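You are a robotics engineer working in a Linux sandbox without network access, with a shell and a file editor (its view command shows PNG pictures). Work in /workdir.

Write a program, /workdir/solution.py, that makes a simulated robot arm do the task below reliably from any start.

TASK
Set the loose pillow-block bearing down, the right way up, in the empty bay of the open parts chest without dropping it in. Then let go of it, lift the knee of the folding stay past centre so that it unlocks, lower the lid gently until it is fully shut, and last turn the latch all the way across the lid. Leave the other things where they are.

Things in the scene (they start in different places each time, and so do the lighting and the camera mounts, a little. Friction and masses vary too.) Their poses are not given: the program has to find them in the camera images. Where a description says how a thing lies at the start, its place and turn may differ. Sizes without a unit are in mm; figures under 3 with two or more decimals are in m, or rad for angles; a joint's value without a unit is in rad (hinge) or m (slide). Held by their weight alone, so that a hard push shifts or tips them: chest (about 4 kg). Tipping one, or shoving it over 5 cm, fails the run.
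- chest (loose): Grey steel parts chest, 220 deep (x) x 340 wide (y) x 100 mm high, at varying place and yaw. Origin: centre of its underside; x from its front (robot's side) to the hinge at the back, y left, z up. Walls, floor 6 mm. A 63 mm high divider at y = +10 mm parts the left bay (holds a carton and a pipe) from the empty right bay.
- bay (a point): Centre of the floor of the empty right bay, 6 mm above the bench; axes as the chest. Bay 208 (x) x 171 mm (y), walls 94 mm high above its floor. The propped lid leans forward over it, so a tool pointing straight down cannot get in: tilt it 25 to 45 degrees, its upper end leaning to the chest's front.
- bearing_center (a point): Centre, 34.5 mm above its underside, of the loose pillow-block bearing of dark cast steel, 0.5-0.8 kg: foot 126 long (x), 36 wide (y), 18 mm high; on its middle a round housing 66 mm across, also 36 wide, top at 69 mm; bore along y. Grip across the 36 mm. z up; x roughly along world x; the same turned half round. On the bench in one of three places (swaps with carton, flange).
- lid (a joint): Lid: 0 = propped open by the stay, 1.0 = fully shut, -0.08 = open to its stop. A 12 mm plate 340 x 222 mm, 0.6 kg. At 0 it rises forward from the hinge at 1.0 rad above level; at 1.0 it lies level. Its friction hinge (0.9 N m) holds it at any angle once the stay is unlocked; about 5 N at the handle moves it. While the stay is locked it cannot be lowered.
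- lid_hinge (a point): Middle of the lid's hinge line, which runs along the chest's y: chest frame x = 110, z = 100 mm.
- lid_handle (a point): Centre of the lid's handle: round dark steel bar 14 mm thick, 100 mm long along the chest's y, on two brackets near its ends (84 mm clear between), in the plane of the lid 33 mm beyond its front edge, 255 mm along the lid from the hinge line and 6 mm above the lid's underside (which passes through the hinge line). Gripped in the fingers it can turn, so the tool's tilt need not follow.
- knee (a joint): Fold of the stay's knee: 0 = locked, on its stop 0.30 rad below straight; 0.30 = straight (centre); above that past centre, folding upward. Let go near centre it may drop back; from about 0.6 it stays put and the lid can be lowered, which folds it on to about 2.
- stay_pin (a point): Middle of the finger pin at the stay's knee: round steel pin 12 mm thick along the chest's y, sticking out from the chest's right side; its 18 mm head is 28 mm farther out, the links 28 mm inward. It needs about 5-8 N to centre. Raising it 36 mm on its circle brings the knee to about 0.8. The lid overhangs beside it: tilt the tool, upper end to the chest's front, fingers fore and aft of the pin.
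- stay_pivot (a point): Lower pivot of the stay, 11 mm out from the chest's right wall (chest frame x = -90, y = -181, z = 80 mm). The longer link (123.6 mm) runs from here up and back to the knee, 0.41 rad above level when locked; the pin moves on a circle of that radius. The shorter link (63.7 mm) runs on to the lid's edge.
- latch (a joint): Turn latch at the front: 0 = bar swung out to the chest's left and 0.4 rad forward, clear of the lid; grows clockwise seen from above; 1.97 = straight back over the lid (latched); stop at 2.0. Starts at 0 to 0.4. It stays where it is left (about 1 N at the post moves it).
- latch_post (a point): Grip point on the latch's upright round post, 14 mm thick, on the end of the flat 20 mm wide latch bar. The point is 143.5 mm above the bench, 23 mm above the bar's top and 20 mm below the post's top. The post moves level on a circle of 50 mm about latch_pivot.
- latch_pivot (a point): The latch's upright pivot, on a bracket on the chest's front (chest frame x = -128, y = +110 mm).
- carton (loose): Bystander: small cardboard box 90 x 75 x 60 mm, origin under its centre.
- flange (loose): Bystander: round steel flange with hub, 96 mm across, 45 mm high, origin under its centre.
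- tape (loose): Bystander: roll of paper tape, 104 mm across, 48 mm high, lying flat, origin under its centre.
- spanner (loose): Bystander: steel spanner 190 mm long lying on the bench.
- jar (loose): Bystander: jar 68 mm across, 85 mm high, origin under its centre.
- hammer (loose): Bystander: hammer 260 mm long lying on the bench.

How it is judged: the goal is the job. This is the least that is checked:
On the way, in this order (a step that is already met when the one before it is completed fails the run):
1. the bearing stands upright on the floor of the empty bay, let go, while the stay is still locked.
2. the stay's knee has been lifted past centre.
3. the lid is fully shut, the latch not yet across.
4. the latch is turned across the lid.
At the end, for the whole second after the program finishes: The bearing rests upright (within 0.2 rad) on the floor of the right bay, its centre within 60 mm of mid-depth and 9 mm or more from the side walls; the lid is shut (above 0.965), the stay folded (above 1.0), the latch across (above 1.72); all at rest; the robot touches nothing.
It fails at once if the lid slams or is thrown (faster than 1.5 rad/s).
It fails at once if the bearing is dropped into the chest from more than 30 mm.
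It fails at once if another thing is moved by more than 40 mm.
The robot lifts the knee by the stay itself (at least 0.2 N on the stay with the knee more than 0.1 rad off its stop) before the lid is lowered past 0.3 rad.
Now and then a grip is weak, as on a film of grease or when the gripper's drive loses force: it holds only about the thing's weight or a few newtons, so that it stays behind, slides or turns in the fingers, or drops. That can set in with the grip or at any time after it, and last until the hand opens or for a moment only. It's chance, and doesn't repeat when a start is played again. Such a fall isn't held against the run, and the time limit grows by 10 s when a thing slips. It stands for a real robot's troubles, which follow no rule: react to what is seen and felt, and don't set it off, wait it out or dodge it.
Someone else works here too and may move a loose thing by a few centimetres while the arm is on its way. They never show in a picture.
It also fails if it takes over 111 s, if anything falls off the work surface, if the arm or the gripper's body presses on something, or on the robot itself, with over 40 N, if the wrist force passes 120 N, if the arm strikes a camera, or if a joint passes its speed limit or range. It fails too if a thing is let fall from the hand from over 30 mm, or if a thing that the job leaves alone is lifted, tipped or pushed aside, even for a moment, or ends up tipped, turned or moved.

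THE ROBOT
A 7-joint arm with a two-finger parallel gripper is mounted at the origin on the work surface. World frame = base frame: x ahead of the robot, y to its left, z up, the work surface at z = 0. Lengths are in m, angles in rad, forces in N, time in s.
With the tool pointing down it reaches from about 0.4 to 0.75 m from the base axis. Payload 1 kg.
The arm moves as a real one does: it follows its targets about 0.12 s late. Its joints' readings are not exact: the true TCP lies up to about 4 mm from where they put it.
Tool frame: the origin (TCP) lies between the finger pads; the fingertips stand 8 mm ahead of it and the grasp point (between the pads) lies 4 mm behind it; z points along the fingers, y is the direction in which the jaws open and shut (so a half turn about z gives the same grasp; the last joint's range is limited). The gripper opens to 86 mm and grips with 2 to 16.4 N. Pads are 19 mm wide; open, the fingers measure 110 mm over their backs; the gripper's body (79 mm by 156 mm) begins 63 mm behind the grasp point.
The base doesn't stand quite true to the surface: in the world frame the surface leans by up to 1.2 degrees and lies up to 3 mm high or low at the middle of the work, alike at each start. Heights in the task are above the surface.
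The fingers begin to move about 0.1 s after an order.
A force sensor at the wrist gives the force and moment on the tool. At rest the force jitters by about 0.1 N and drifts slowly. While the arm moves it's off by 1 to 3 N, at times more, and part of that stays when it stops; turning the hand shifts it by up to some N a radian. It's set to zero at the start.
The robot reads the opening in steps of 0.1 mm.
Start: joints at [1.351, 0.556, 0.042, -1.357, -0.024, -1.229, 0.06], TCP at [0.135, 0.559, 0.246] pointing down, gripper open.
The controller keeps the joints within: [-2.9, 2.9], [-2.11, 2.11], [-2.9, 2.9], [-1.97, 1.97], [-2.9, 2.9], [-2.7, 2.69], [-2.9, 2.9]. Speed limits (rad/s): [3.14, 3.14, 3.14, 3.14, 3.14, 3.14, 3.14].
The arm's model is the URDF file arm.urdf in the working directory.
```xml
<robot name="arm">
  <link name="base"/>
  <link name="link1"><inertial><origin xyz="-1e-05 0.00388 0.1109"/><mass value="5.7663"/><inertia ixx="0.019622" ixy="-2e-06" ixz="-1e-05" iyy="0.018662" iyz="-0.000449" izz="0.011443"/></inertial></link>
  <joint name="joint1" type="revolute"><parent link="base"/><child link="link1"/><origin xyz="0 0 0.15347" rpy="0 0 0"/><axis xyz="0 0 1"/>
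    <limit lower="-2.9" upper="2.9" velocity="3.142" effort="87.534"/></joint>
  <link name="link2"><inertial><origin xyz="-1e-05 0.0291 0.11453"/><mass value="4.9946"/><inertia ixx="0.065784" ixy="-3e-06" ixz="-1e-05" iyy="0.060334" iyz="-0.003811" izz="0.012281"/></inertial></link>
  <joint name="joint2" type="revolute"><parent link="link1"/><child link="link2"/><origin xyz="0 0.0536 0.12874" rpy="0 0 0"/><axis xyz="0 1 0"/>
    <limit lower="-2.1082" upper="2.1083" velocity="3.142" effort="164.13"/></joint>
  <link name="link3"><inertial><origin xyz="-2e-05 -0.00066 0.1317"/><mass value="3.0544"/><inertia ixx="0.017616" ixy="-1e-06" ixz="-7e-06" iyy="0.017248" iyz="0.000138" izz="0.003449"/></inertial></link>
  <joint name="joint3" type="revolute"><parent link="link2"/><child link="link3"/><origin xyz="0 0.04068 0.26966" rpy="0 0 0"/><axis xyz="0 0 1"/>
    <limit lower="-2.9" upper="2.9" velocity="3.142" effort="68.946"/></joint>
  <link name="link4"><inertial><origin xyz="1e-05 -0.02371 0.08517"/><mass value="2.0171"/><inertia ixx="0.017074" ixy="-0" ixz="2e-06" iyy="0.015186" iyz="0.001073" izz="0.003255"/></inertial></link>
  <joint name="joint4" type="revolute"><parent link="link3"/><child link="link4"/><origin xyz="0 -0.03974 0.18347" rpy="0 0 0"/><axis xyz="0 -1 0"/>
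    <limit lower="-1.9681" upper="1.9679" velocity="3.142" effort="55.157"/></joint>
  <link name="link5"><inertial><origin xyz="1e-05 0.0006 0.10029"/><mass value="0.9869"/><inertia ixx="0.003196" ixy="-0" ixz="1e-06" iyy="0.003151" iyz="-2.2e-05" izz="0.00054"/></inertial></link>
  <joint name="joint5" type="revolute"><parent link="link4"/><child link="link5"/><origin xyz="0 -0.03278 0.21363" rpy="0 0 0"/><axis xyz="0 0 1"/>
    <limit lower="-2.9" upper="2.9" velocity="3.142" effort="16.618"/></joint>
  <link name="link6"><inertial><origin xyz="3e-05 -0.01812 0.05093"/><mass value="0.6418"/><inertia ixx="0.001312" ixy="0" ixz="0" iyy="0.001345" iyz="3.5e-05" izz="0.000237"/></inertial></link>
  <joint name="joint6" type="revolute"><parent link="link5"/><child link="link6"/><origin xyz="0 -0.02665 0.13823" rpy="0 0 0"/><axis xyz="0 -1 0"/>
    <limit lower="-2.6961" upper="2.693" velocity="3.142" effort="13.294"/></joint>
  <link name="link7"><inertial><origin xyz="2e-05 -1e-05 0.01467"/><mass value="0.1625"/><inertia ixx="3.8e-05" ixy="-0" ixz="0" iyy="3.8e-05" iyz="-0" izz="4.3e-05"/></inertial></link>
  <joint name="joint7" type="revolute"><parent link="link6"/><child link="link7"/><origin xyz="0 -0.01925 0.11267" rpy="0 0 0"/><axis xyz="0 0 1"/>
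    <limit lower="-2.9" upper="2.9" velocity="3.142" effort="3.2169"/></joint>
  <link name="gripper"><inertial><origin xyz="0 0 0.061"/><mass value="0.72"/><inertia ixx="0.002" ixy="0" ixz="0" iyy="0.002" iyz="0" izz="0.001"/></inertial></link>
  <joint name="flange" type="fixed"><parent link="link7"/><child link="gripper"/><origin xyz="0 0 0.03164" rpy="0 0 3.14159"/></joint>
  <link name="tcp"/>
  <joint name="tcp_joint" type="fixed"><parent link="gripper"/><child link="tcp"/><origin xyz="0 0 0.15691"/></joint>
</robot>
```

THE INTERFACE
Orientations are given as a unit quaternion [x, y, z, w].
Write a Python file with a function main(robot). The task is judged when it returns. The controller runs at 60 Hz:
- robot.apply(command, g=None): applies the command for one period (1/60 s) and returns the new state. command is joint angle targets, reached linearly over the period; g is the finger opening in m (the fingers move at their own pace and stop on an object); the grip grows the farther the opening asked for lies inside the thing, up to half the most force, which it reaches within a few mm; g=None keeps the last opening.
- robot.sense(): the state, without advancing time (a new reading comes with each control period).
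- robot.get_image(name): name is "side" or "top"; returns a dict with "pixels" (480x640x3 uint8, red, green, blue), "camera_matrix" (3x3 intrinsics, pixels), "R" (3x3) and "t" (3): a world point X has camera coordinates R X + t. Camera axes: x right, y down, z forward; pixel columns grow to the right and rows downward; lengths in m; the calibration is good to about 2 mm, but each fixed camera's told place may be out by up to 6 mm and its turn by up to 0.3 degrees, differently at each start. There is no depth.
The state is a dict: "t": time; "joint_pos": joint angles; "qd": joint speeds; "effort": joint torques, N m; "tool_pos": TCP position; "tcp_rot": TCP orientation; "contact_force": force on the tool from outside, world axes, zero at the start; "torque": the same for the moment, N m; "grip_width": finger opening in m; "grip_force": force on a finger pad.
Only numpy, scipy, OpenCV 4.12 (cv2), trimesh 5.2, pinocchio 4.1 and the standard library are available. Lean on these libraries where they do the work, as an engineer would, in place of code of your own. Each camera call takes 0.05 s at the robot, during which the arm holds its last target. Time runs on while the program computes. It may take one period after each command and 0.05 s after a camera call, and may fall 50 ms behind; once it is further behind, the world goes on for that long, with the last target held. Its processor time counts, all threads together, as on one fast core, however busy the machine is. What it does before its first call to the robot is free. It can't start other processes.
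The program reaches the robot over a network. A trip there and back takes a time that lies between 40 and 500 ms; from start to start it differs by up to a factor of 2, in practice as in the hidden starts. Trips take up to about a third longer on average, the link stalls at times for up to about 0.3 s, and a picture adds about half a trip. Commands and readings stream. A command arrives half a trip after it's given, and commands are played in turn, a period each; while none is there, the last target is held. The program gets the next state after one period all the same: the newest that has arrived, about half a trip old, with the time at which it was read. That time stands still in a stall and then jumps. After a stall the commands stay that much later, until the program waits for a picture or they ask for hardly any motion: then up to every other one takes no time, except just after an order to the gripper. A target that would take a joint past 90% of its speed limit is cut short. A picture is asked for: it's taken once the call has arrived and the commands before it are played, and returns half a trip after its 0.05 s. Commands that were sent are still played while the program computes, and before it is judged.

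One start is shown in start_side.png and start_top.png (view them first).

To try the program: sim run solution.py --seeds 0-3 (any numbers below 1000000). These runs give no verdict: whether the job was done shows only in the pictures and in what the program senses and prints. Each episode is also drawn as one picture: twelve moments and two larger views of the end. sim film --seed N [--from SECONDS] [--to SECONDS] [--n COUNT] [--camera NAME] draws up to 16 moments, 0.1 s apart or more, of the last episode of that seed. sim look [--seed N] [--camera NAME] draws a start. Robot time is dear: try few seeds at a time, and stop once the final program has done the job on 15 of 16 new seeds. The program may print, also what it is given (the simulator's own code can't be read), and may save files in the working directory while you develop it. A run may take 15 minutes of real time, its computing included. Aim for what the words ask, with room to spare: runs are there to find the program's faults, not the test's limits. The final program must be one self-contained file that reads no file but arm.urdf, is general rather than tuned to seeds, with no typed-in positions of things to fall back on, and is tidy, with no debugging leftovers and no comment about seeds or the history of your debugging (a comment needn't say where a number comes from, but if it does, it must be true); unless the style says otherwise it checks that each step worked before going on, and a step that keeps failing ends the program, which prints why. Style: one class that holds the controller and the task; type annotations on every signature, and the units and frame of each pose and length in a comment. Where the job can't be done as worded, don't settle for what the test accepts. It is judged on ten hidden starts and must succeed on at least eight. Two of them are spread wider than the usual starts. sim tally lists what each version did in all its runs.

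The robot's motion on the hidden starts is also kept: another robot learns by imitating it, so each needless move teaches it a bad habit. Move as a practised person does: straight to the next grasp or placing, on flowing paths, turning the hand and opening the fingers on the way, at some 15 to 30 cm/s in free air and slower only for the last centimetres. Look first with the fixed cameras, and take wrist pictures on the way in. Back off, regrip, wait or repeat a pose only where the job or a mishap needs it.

View /workdir/start_side.png

View /workdir/start_top.png

```bash
cd /workdir; ls -la; sim --help; sim run --help; sim look --help; sim film --help; nproc; python -V; cat arm.urdf | head -60
```

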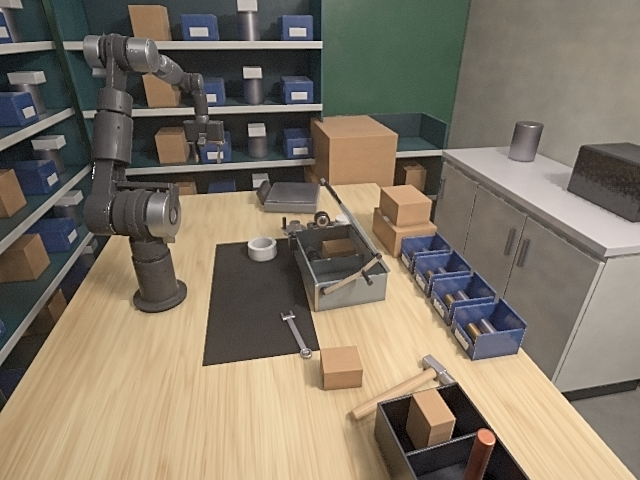

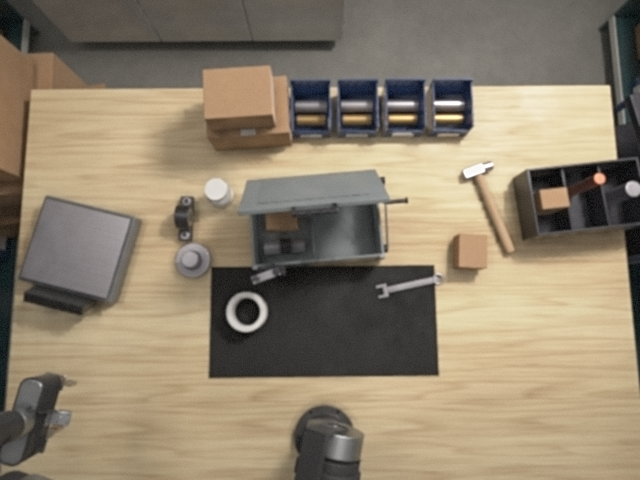

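```text
total 856
drwxr-xr-x  3 agent agent   4096 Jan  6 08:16 .
drwxr-xr-x 23 root  root    4096 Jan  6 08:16 ..
-rw-r--r--  1 agent agent   3485 Jan  1  1970 arm.urdf
drwxr-xr-x  2 agent agent   4096 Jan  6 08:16 pics
-rw-r--r--  1 agent agent 455782 Jan  1  1970 start_side.png
-rw-r--r--  1 agent agent 399890 Jan  1  1970 start_top.png
usage: sim [-h] {run,look,film,tally} ...

positional arguments:
  {run,look,film,tally}

options:
  -h, --help            show this help message and exit
usage: sim run [-h] [--seeds SEEDS] [--film] program

positional arguments:
  program

options:
  -h, --help     show this help message and exit
  --seeds SEEDS
  --film
usage: sim look [-h] [--seed SEED] [--camera CAMERA]

options:
  -h, --help       show this help message and exit
  --seed SEED
  --camera CAMERA
usage: sim film [-h] [--seed SEED] [--from START] [--to STOP] [--n N]
                [--camera CAMERA]

options:
  -h, --help       show this help message and exit
  --seed SEED
  --from START
  --to STOP
  --n N
  --camera CAMERA
4
Python 3.13.15
<robot name="arm">
  <link name="base"/>
  <link name="link1"><inertial><origin xyz="-1e-05 0.00388 0.1109"/><mass value="5.7663"/><inertia ixx="0.019622" ixy="-2e-06" ixz="-1e-05" iyy="0.018662" iyz="-0.000449" izz="0.011443"/></inertial></link>
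  <joint name="joint1" type="revolute"><parent link="base"/><child link="link1"/><origin xyz="0 0 0.15347" rpy="0 0 0"/><axis xyz="0 0 1"/>
    <limit lower="-2.9" upper="2.9" velocity="3.142" effort="87.534"/></joint>
  <link name="link2"><inertial><origin xyz="-1e-05 0.0291 0.11453"/><mass value="4.9946"/><inertia ixx="0.065784" ixy="-3e-06" ixz="-1e-05" iyy="0.060334" iyz="-0.003811" izz="0.012281"/></inertial></link>
  <joint name="joint2" type="revolute"><parent link="link1"/><child link="link2"/><origin xyz="0 0.0536 0.12874" rpy="0 0 0"/><axis xyz="0 1 0"/>
    <limit lower="-2.1082" upper="2.1083" velocity="3.142" effort="164.13"/></joint>
  <link name="link3"><inertial><origin xyz="-2e-05 -0.00066 0.1317"/><mass value="3.0544"/><inertia ixx="0.017616" ixy="-1e-06" ixz="-7e-06" iyy="0.017248" iyz="0.000138" izz="0.003449"/></inertial></link>
  <joint name="joint3" type="revolute"><parent link="link2"/><child link="link3"/><origin xyz="0 0.04068 0.26966" rpy="0 0 0"/><axis xyz="0 0 1"/>
    <limit lower="-2.9" upper="2.9" velocity="3.142" effort="68.946"/></joint>
  <link name="link4"><inertial><origin xyz="1e-05 -0.02371 0.08517"/><mass value="2.0171"/><inertia ixx="0.017074" ixy="-0" ixz="2e-06" iyy="0.015186" iyz="0.001073" izz="0.003255"/></inertial></link>
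  <joint name="joint4" type="revolute"><parent link="link3"/><child link="link4"/><origin xyz="0 -0.03974 0.18347" rpy="0 0 0"/><axis xyz="0 -1 0"/>
    <limit lower="-1.9681" upper="1.9679" velocity="3.142" effort="55.157"/></joint>
  <link name="link5"><inertial><origin xyz="1e-05 0.0006 0.10029"/><mass value="0.9869"/><inertia ixx="0.003196" ixy="-0" ixz="1e-06" iyy="0.003151" iyz="-2.2e-05" izz="0.00054"/></inertial></link>
  <joint name="joint5" type="revolute"><parent link="link4"/><child link="link5"/><origin xyz="0 -0.03278 0.21363" rpy="0 0 0"/><axis xyz="0 0 1"/>
    <limit lower="-2.9" upper="2.9" velocity="3.142" effort="16.618"/></joint>
  <link name="link6"><inertial><origin xyz="3e-05 -0.01812 0.05093"/><mass value="0.6418"/><inertia ixx="0.001312" ixy="0" ixz="0" iyy="0.001345" iyz="3.5e-05" izz="0.000237"/></inertial></link>
  <joint name="joint6" type="revolute"><parent link="link5"/><child link="link6"/><origin xyz="0 -0.02665 0.13823" rpy="0 0 0"/><axis xyz="0 -1 0"/>
    <limit lower="-2.6961" upper="2.693" velocity="3.142" effort="13.294"/></joint>
  <link name="link7"><inertial><origin xyz="2e-05 -1e-05 0.01467"/><mass value="0.1625"/><inertia ixx="3.8e-05" ixy="-0" ixz="0" iyy="3.8e-05" iyz="-0" izz="4.3e-05"/></inertial></link>
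  <joint name="joint7" type="revolute"><parent link="link6"/><child link="link7"/><origin xyz="0 -0.01925 0.11267" rpy="0 0 0"/><axis xyz="0 0 1"/>
    <limit lower="-2.9" upper="2.9" velocity="3.142" effort="3.2169"/></joint>
  <link name="gripper"><inertial><origin xyz="0 0 0.061"/><mass value="0.72"/><inertia ixx="0.002" ixy="0" ixz="0" iyy="0.002" iyz="0" izz="0.001"/></inertial></link>
  <joint name="flange" type="fixed"><parent link="link7"/><child link="gripper"/><origin xyz="0 0 0.03164" rpy="0 0 3.14159"/></joint>
  <link name="tcp"/>
  <joint name="tcp_joint" type="fixed"><parent link="gripper"/><child link="tcp"/><origin xyz="0 0 0.15691"/></joint>
</robot>
```

```bash
cd /workdir; ls pics; mkdir -p dev data; cat > dev/grab.py <<'E'
import numpy as np, time, os, pickle
def main(robot):
    s=robot.sense(); print(s)
    out={}
    for k in range(3):
      for n in ("top","side"):
        out[n,k]=robot.get_image(n); print(robot.sense()['t'])
    out['s']=s
    i=len([f for f in os.listdir('/workdir/data') if f.startswith('g')])
    fn='/workdir/data/g%d_%d.pkl'%(i,os.getpid())
    pickle.dump(out,open(fn,'wb')); print(fn)
    for n in ("top","side"):
        print({k:v for k,v in out[n,0].items() if k!='pixels'})
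E
time sim run dev/grab.py --seeds 0; ls data pics; sim look --seed 1; sim tally
```

```text
seed 0: ran (2.94 s)
  peaks (forces smoothed over 0.04 s; joint_speed as a share of its limit): {'wrist_N': 0.18, 'joint_speed': 0.0}
  printed:
    {'t': 0.0, 'joint_pos': array([ 1.35020138,  0.55587173,  0.04334933, -1.35713587, -0.02170085,
           -1.22951282,  0.06032128]), 'qd': array([-0.00612127, -0.00143738, -0.00424276,  0.0015588 , -0.00087007,
            0.00186203,  0.00039613]), 'effort': array([ 2.70945564e-01, -3.96816710e+01, -1.52937539e+00,  1.26692099e+01,
           -6.15629473e-01,  1.92775000e-02,  1.39058108e-02]), 'tool_pos': array([0.13397667, 0.55906065, 0.24622487]), 'tcp_rot': array([ 7.85685824e-01,  6.18624502e-01, -9.60509310e-04, -7.67332901e-04]), 'contact_force': array([0., 0., 0.]), 'torque': array([-0.00145145, -0.00093885, -0.00218321]), 'grip_force': 0.0, 'grip_width': 0.085598}
    0.1917
    0.475
    0.7333
    1.0083
    1.2667
    1.5583
    /workdir/data/g0_908.pkl
    {'camera_matrix': array([[482.27514781,   0.        , 322.82117689],
           [  0.        , 482.27514781, 236.14151619],
           [  0.        ,   0.        ,   1.        ]]), 'R': array([[-0.00744738, -0.99981811,  0.0175581 ],
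           [-0.99001667,  0.0049006 , -0.14086511],
           [ 0.14075345, -0.01843189, -0.98987309]]), 't': array([-0.01944207,  0.5192211 ,  1.26238416])}
    {'camera_matrix': array([[377.38702693,   0.        , 319.70232288],
           [  0.        , 377.38702693, 231.76871495],
           [  0.        ,   0.        ,   1.        ]]), 'R': array([[ 0.98462959, -0.17314163,  0.02294649],
           [-0.06087755, -0.46336747, -0.88407268],
           [ 0.16370244,  0.8690872 , -0.46678576]]), 't': array([-0.49917141,  0.19257724,  1.16515128])}
1 run
data:
g0_908.pkl

pics:
picture: /workdir/pics/look_1.png
version 1, dev/grab.py: 1 runs, on seeds 0; peak wrist force 0 N, highest fall 0 mm, largest shift of a thing to be left alone 0 mm
The program as it stands hasn't run.

real	0m7.872s
user	0m0.058s
sys	0m0.005s
```

```bash
cd /workdir; time sim run dev/grab.py --seeds 1-11 | grep -E "seed|pkl|^    [01]\.[0-9]+$" | tr '\n' ' '; ls data pics; sim look --seed 1 --camera wrist; sim look --seed 2 --camera side
```

View /workdir/pics/look_1.png

```text
seed 1: ran (3.01 s)     0.2167     0.4667     0.7333     1.0083     1.3333     1.6083     /workdir/data/g1_1246.pkl seed 2: ran (2.73 s)     0.2417     0.475     0.6667     0.9167     1.125     1.3667     /workdir/data/g2_1248.pkl seed 3: ran (2.99 s)     0.2083     0.4583     0.7583     1.075     1.3333     1.6167     /workdir/data/g3_1249.pkl seed 4: ran (3.17 s)     0.2333     0.5917     0.8667     1.1583     1.4583     1.7917     /workdir/data/g4_1251.pkl seed 5: ran (3.9 s)     0.45     0.85     1.25     1.6083     1.9833     /workdir/data/g7_2294.pkl seed 6: ran (2.96 s)     0.175     0.4333     0.675     0.9083     1.3333     1.6     /workdir/data/g5_2297.pkl seed 7: ran (2.99 s)     0.2333     0.4667     0.725     0.95     1.2333     1.6167     /workdir/data/g6_2300.pkl seed 8: ran (3.94 s)     0.325     0.7583     1.2083     1.65     /workdir/data/g8_2303.pkl seed 9: ran (2.8 s)     0.2     0.4417     0.6667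     0.9583     1.2083     1.4333     /workdir/data/g9_3299.pkl seed 10: ran (3.3 s)     0.2167     0.55     0.8667     1.2667     1.6083     1.9167     /workdir/data/g11_3345.pkl seed 11: ran (2.98 s)     0.2083     0.5333     0.7917     1.0167     1.3167     1.6083     /workdir/data/g10_3348.pkl data:
g0_908.pkl
g10_3348.pkl
g11_3345.pkl
g1_1246.pkl
g2_1248.pkl
g3_1249.pkl
g4_1251.pkl
g5_2297.pkl
g6_2300.pkl
g7_2294.pkl
g8_2303.pkl
g9_3299.pkl

pics:
look_1.png
picture: /workdir/pics/look_3.png

real	0m26.740s
user	0m0.063s
sys	0m0.009s
refused: cameras: side, top
```

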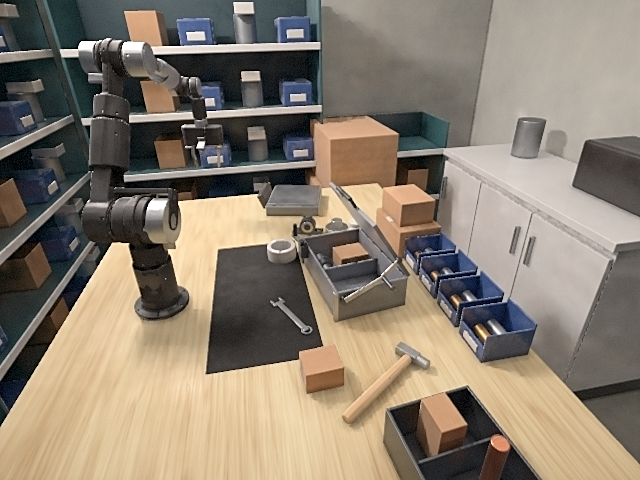

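```bash
cd /workdir/data; i=0; for f in g0_908 g1_1246 g2_1248 g3_1249 g4_1251 g7_2294 g5_2297 g6_2300 g8_2303 g9_3299 g11_3345 g10_3348; do mv $f.pkl s$i.pkl; i=$((i+1)); done; cd ..; cat > dev/mont.py <<'E'
import pickle,cv2,numpy as np
D=[pickle.load(open(f'data/s{i}.pkl','rb')) for i in range(12)]
for n,(x0,x1,y0,y1),sc in (('top',(130,530,120,360),1.6),('side',(240,440,160,400),2.4)):
    T=[cv2.resize(d[n,0]['pixels'][y0:y1,x0:x1,::-1],None,fx=sc,fy=sc,interpolation=cv2.INTER_CUBIC) for d in D]
    c=3 if n=='top' else 4
    cv2.imwrite(f'pics/m_{n}.png',np.vstack([np.hstack(T[i:i+c]) for i in range(0,12,c)]))
for d in D:
    for n in ('top','side'):
        c=d[n,0]; print(n,(-c['R'].T@c['t']).round(3),c['camera_matrix'][0,0].round(1),c['camera_matrix'][:2,2].round(1),np.std(c['pixels'].astype(float)-d[n,1]['pixels']).round(2),end=' ')
    print()
E
python dev/mont.py
```

View /workdir/pics/m_top.png

View /workdir/pics/m_side.png

```text
top [3.360e-01 1.000e-03 1.323e+00] 482.3 [322.8 236.1] 2.75 side [ 0.312 -1.01   0.726] 377.4 [319.7 231.8] 3.33 
top [0.318 0.012 1.344] 482.3 [322.8 236.1] 2.78 side [ 0.312 -0.995  0.741] 377.4 [319.7 231.8] 3.35 
top [0.329 0.028 1.351] 482.3 [322.8 236.1] 2.93 side [ 0.308 -0.991  0.763] 377.4 [319.7 231.8] 3.44 
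top [0.343 0.012 1.35 ] 482.3 [322.8 236.1] 2.8 side [ 0.292 -0.986  0.726] 377.4 [319.7 231.8] 3.55 
top [ 0.32  -0.     1.346] 482.3 [322.8 236.1] 2.72 side [ 0.327 -1.023  0.756] 377.4 [319.7 231.8] 2.96 
top [0.329 0.023 1.334] 482.3 [322.8 236.1] 2.98 side [ 0.294 -0.997  0.745] 377.4 [319.7 231.8] 3.3 
top [ 0.356 -0.003  1.337] 482.3 [322.8 236.1] 2.75 side [ 0.313 -1.008  0.739] 377.4 [319.7 231.8] 3.31 
top [0.317 0.003 1.327] 482.3 [322.8 236.1] 2.8 side [ 0.295 -1.013  0.745] 377.4 [319.7 231.8] 3.32 
top [0.349 0.02  1.341] 482.3 [322.8 236.1] 2.78 side [ 0.326 -1.007  0.765] 377.4 [319.7 231.8] 2.87 
top [0.329 0.012 1.349] 482.3 [322.8 236.1] 2.94 side [ 0.325 -0.993  0.748] 377.4 [319.7 231.8] 2.94 
top [0.355 0.004 1.353] 482.3 [322.8 236.1] 2.84 side [ 0.327 -0.989  0.763] 377.4 [319.7 231.8] 2.83 
top [0.325 0.004 1.355] 482.3 [322.8 236.1] 2.74 side [ 0.319 -1.011  0.768] 377.4 [319.7 231.8] 2.85
```

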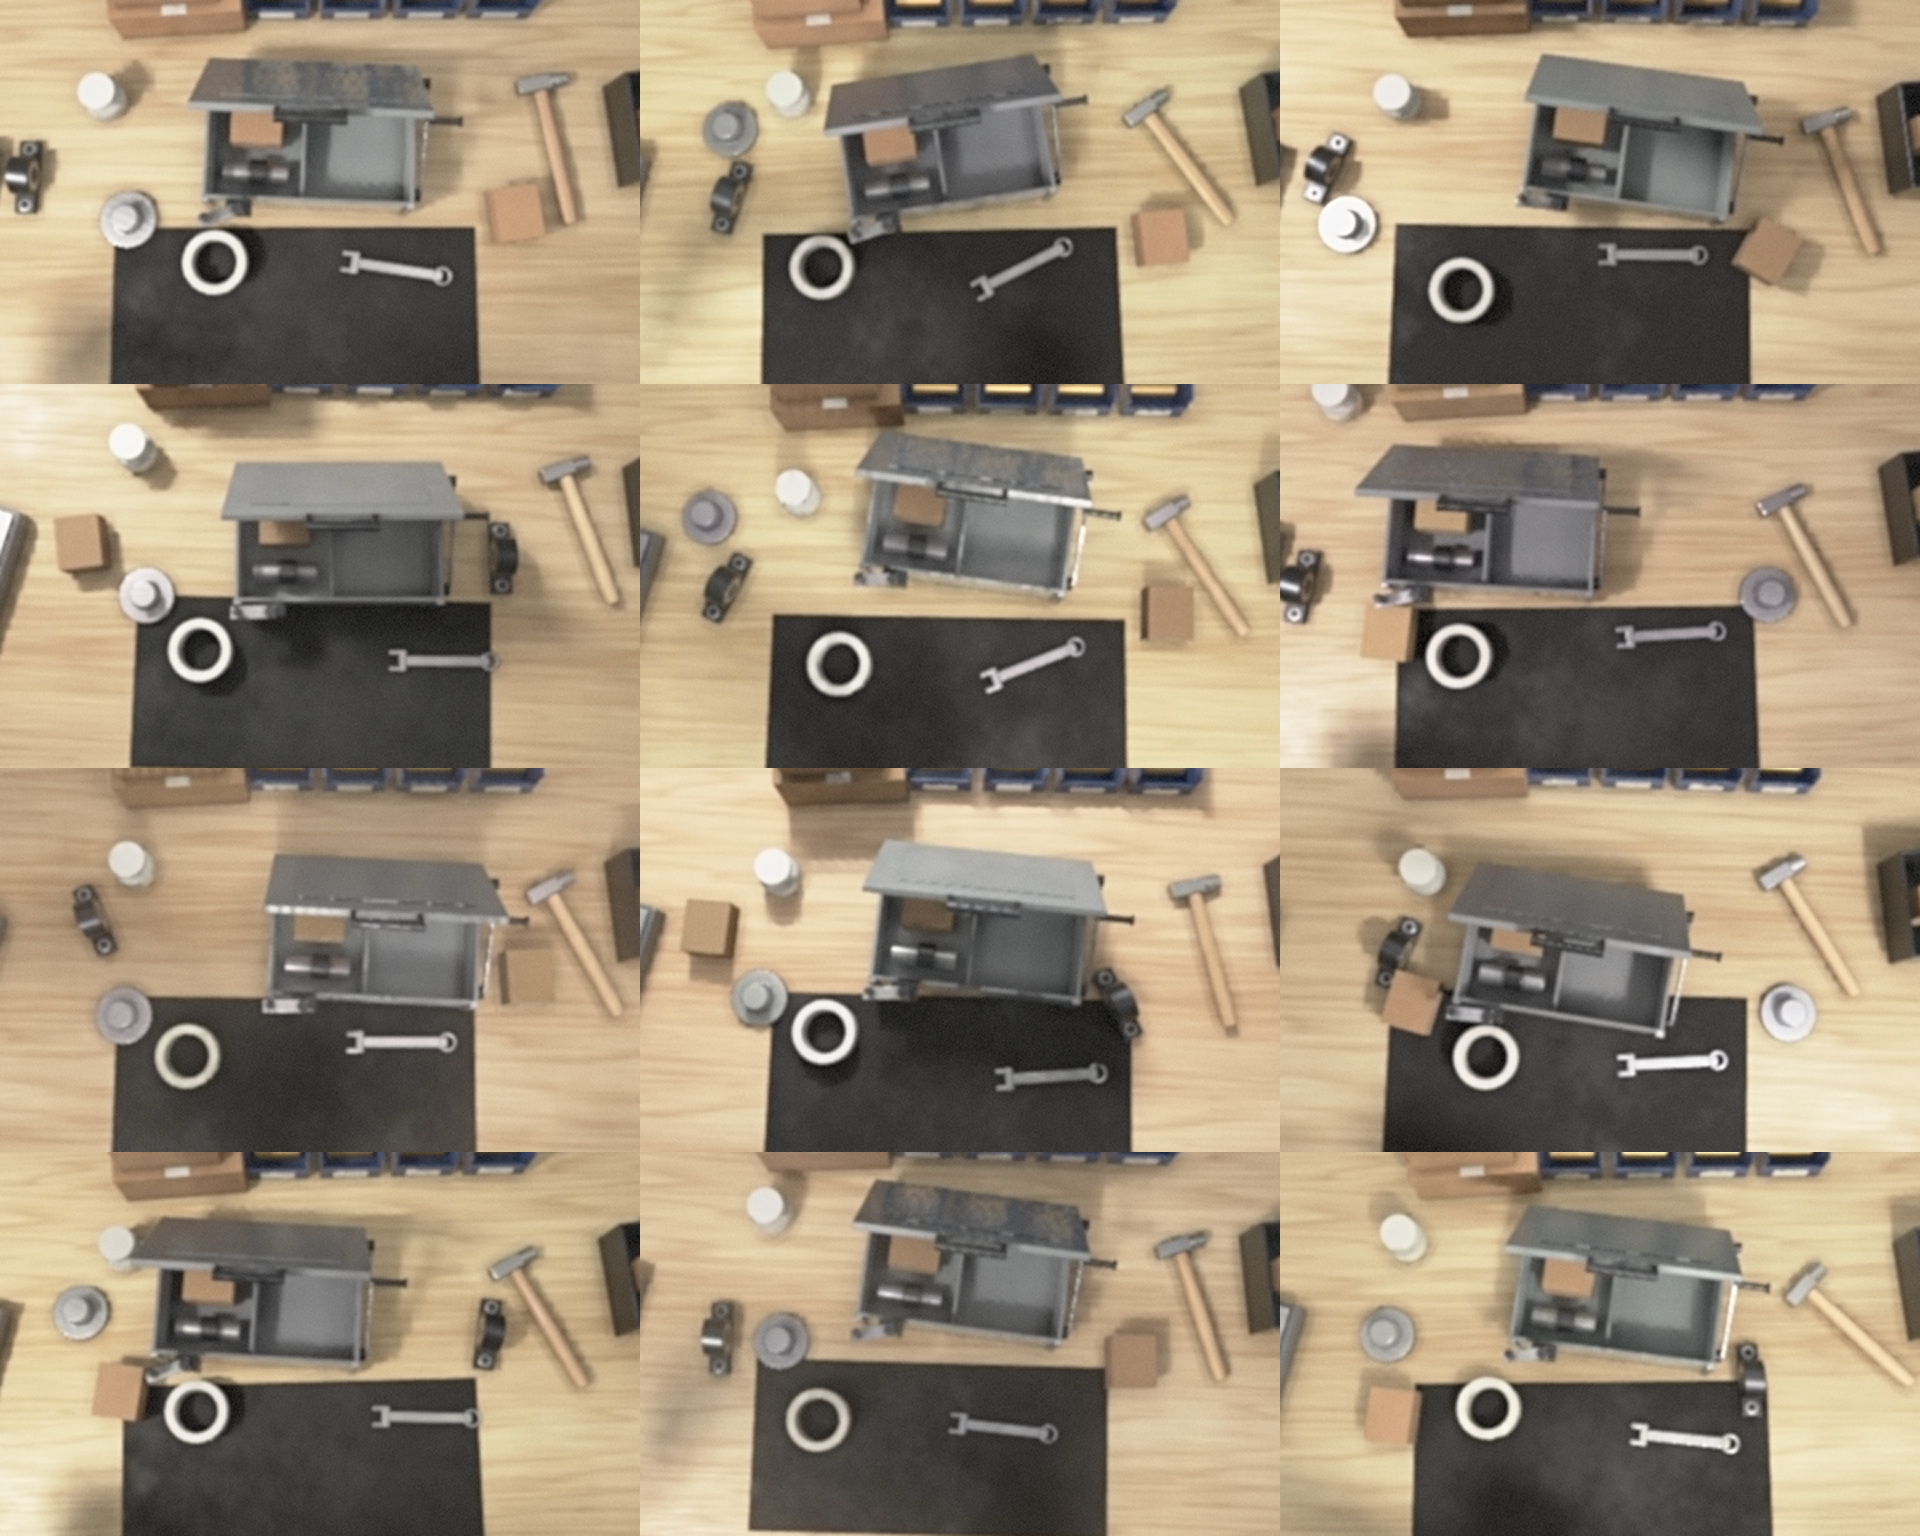

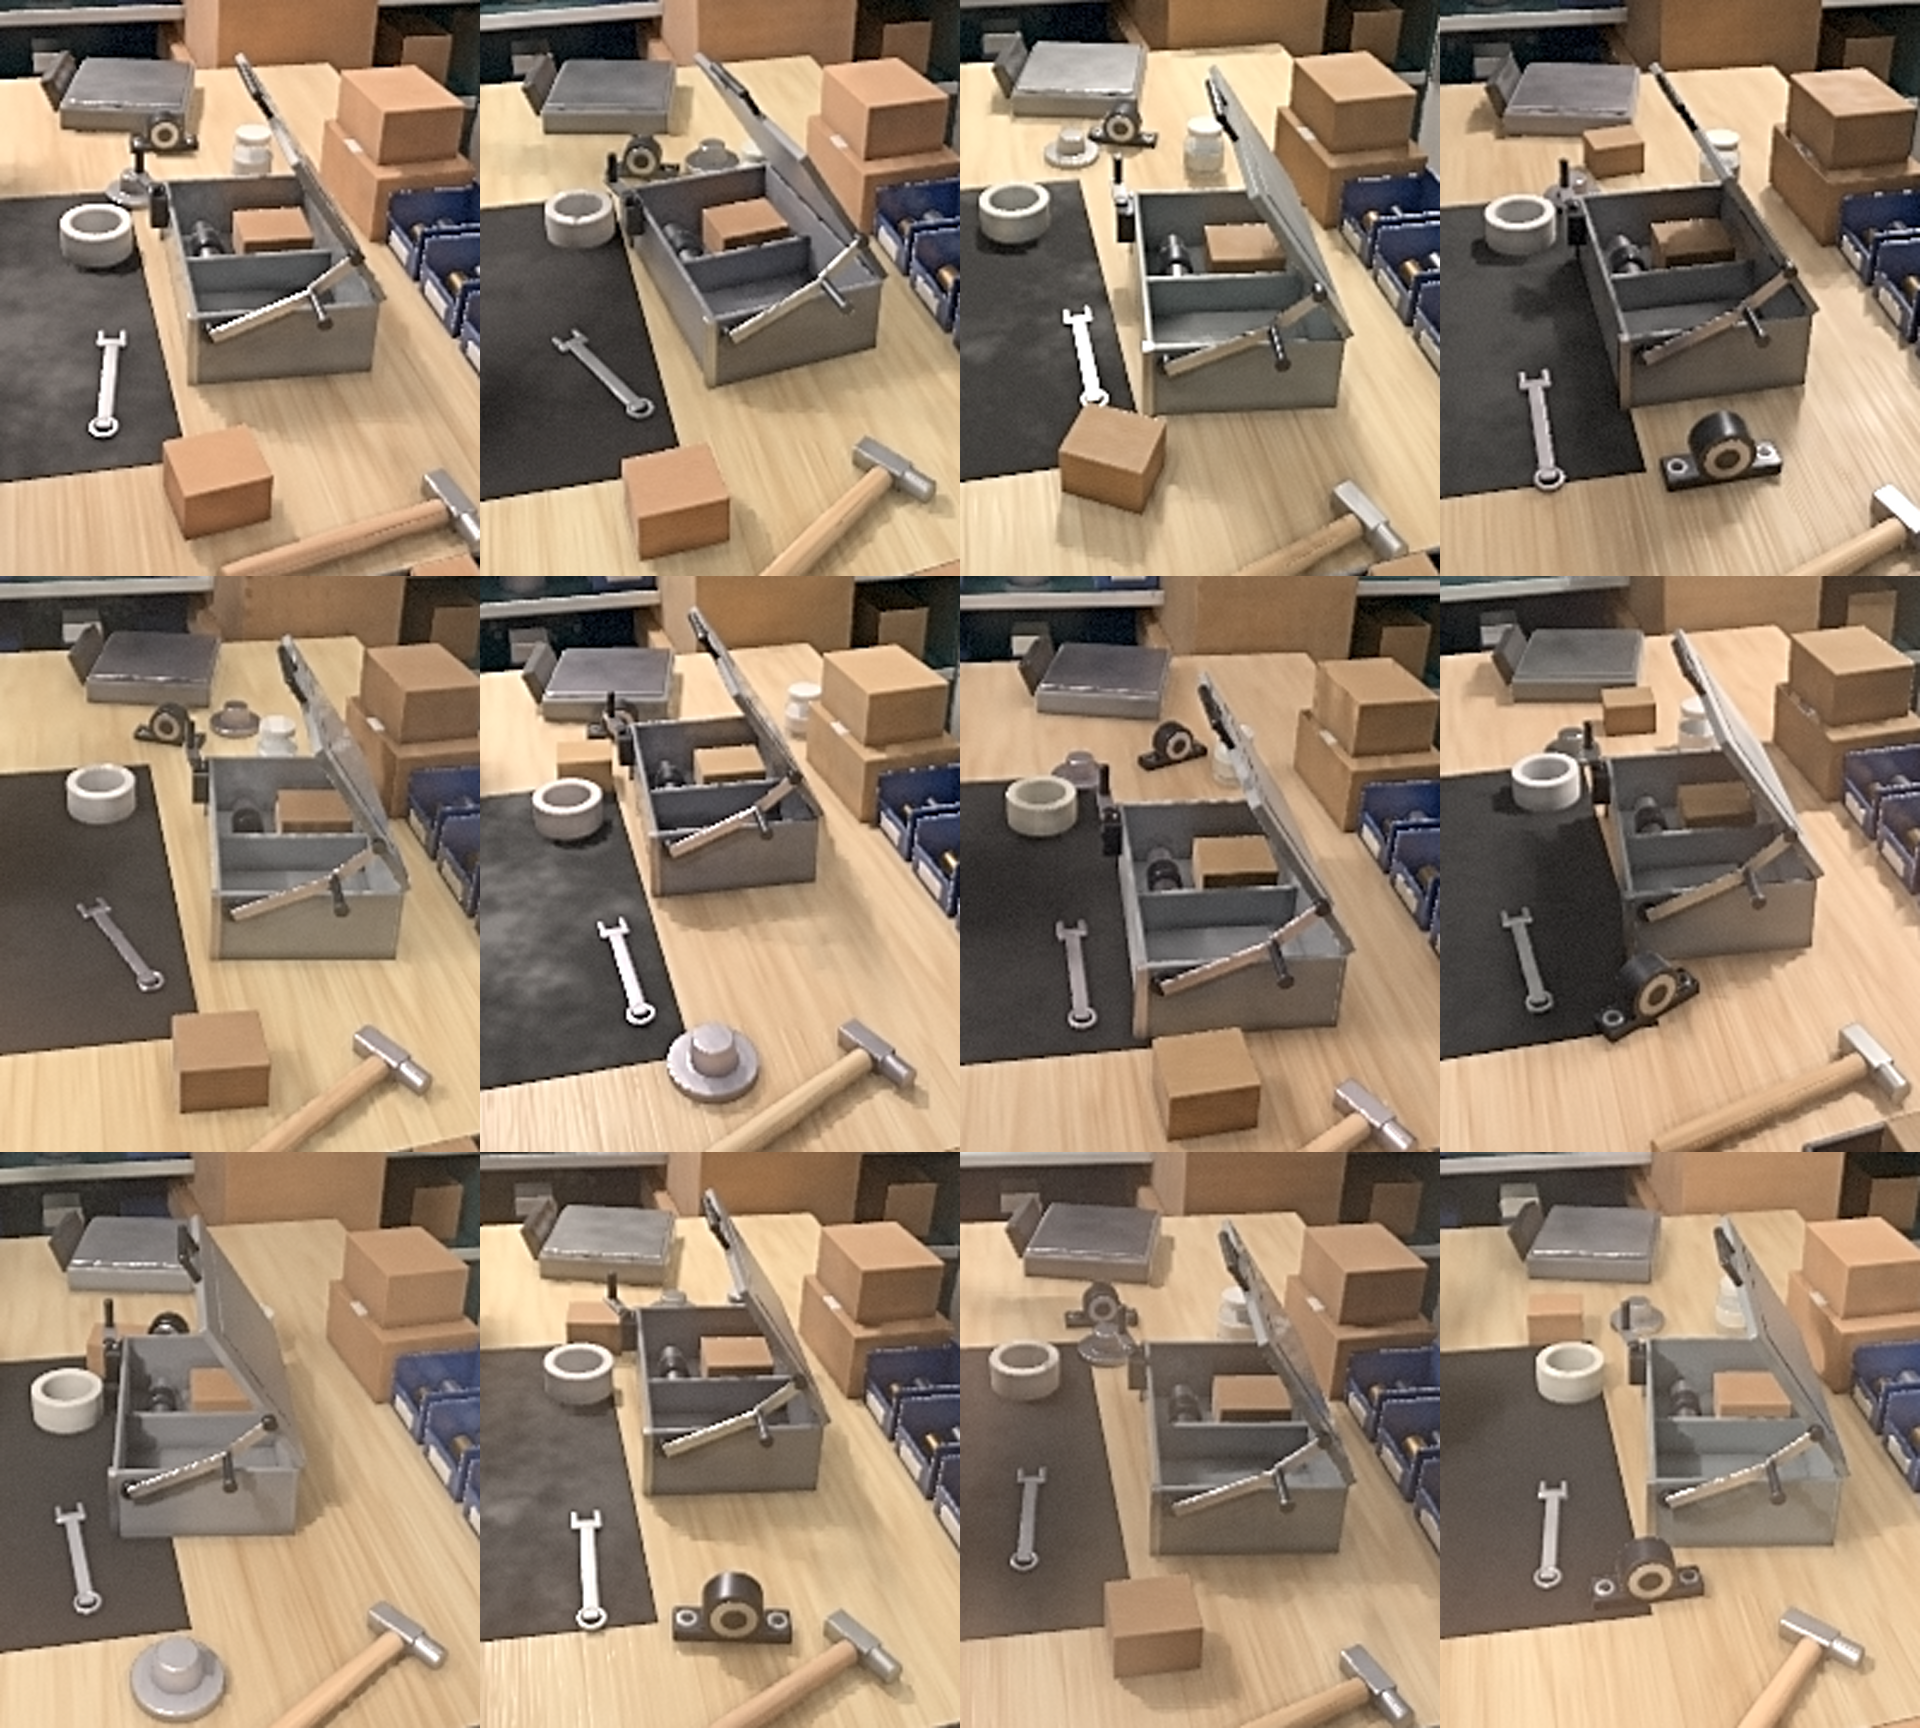

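```bash
cd /workdir; cat > dev/zoom.py <<'E'
import pickle,cv2,numpy as np
def av(i,n):
    d=pickle.load(open(f'data/s{i}.pkl','rb')); return np.mean([d[n,k]['pixels'] for k in range(3)],0).astype(np.uint8)[:,:,::-1]
z=lambda im,s:cv2.resize(im,None,fx=s,fy=s,interpolation=cv2.INTER_CUBIC)
cv2.imwrite('pics/z1.png',np.hstack([z(av(9,'side')[170:380,270:410],6),z(av(11,'side')[170:380,270:410],6)]))
cv2.imwrite('pics/z2.png',np.vstack([z(av(9,'top')[150:280,200:460],6),z(av(11,'top')[150:290,250:510],6)]))
cv2.imwrite('pics/z3.png',np.hstack([z(av(9,'top'),2),z(av(9,'side')[:,:320],2)]))
E
python dev/zoom.py
```

View /workdir/pics/z1.png

View /workdir/pics/z2.png

View /workdir/pics/z3.png

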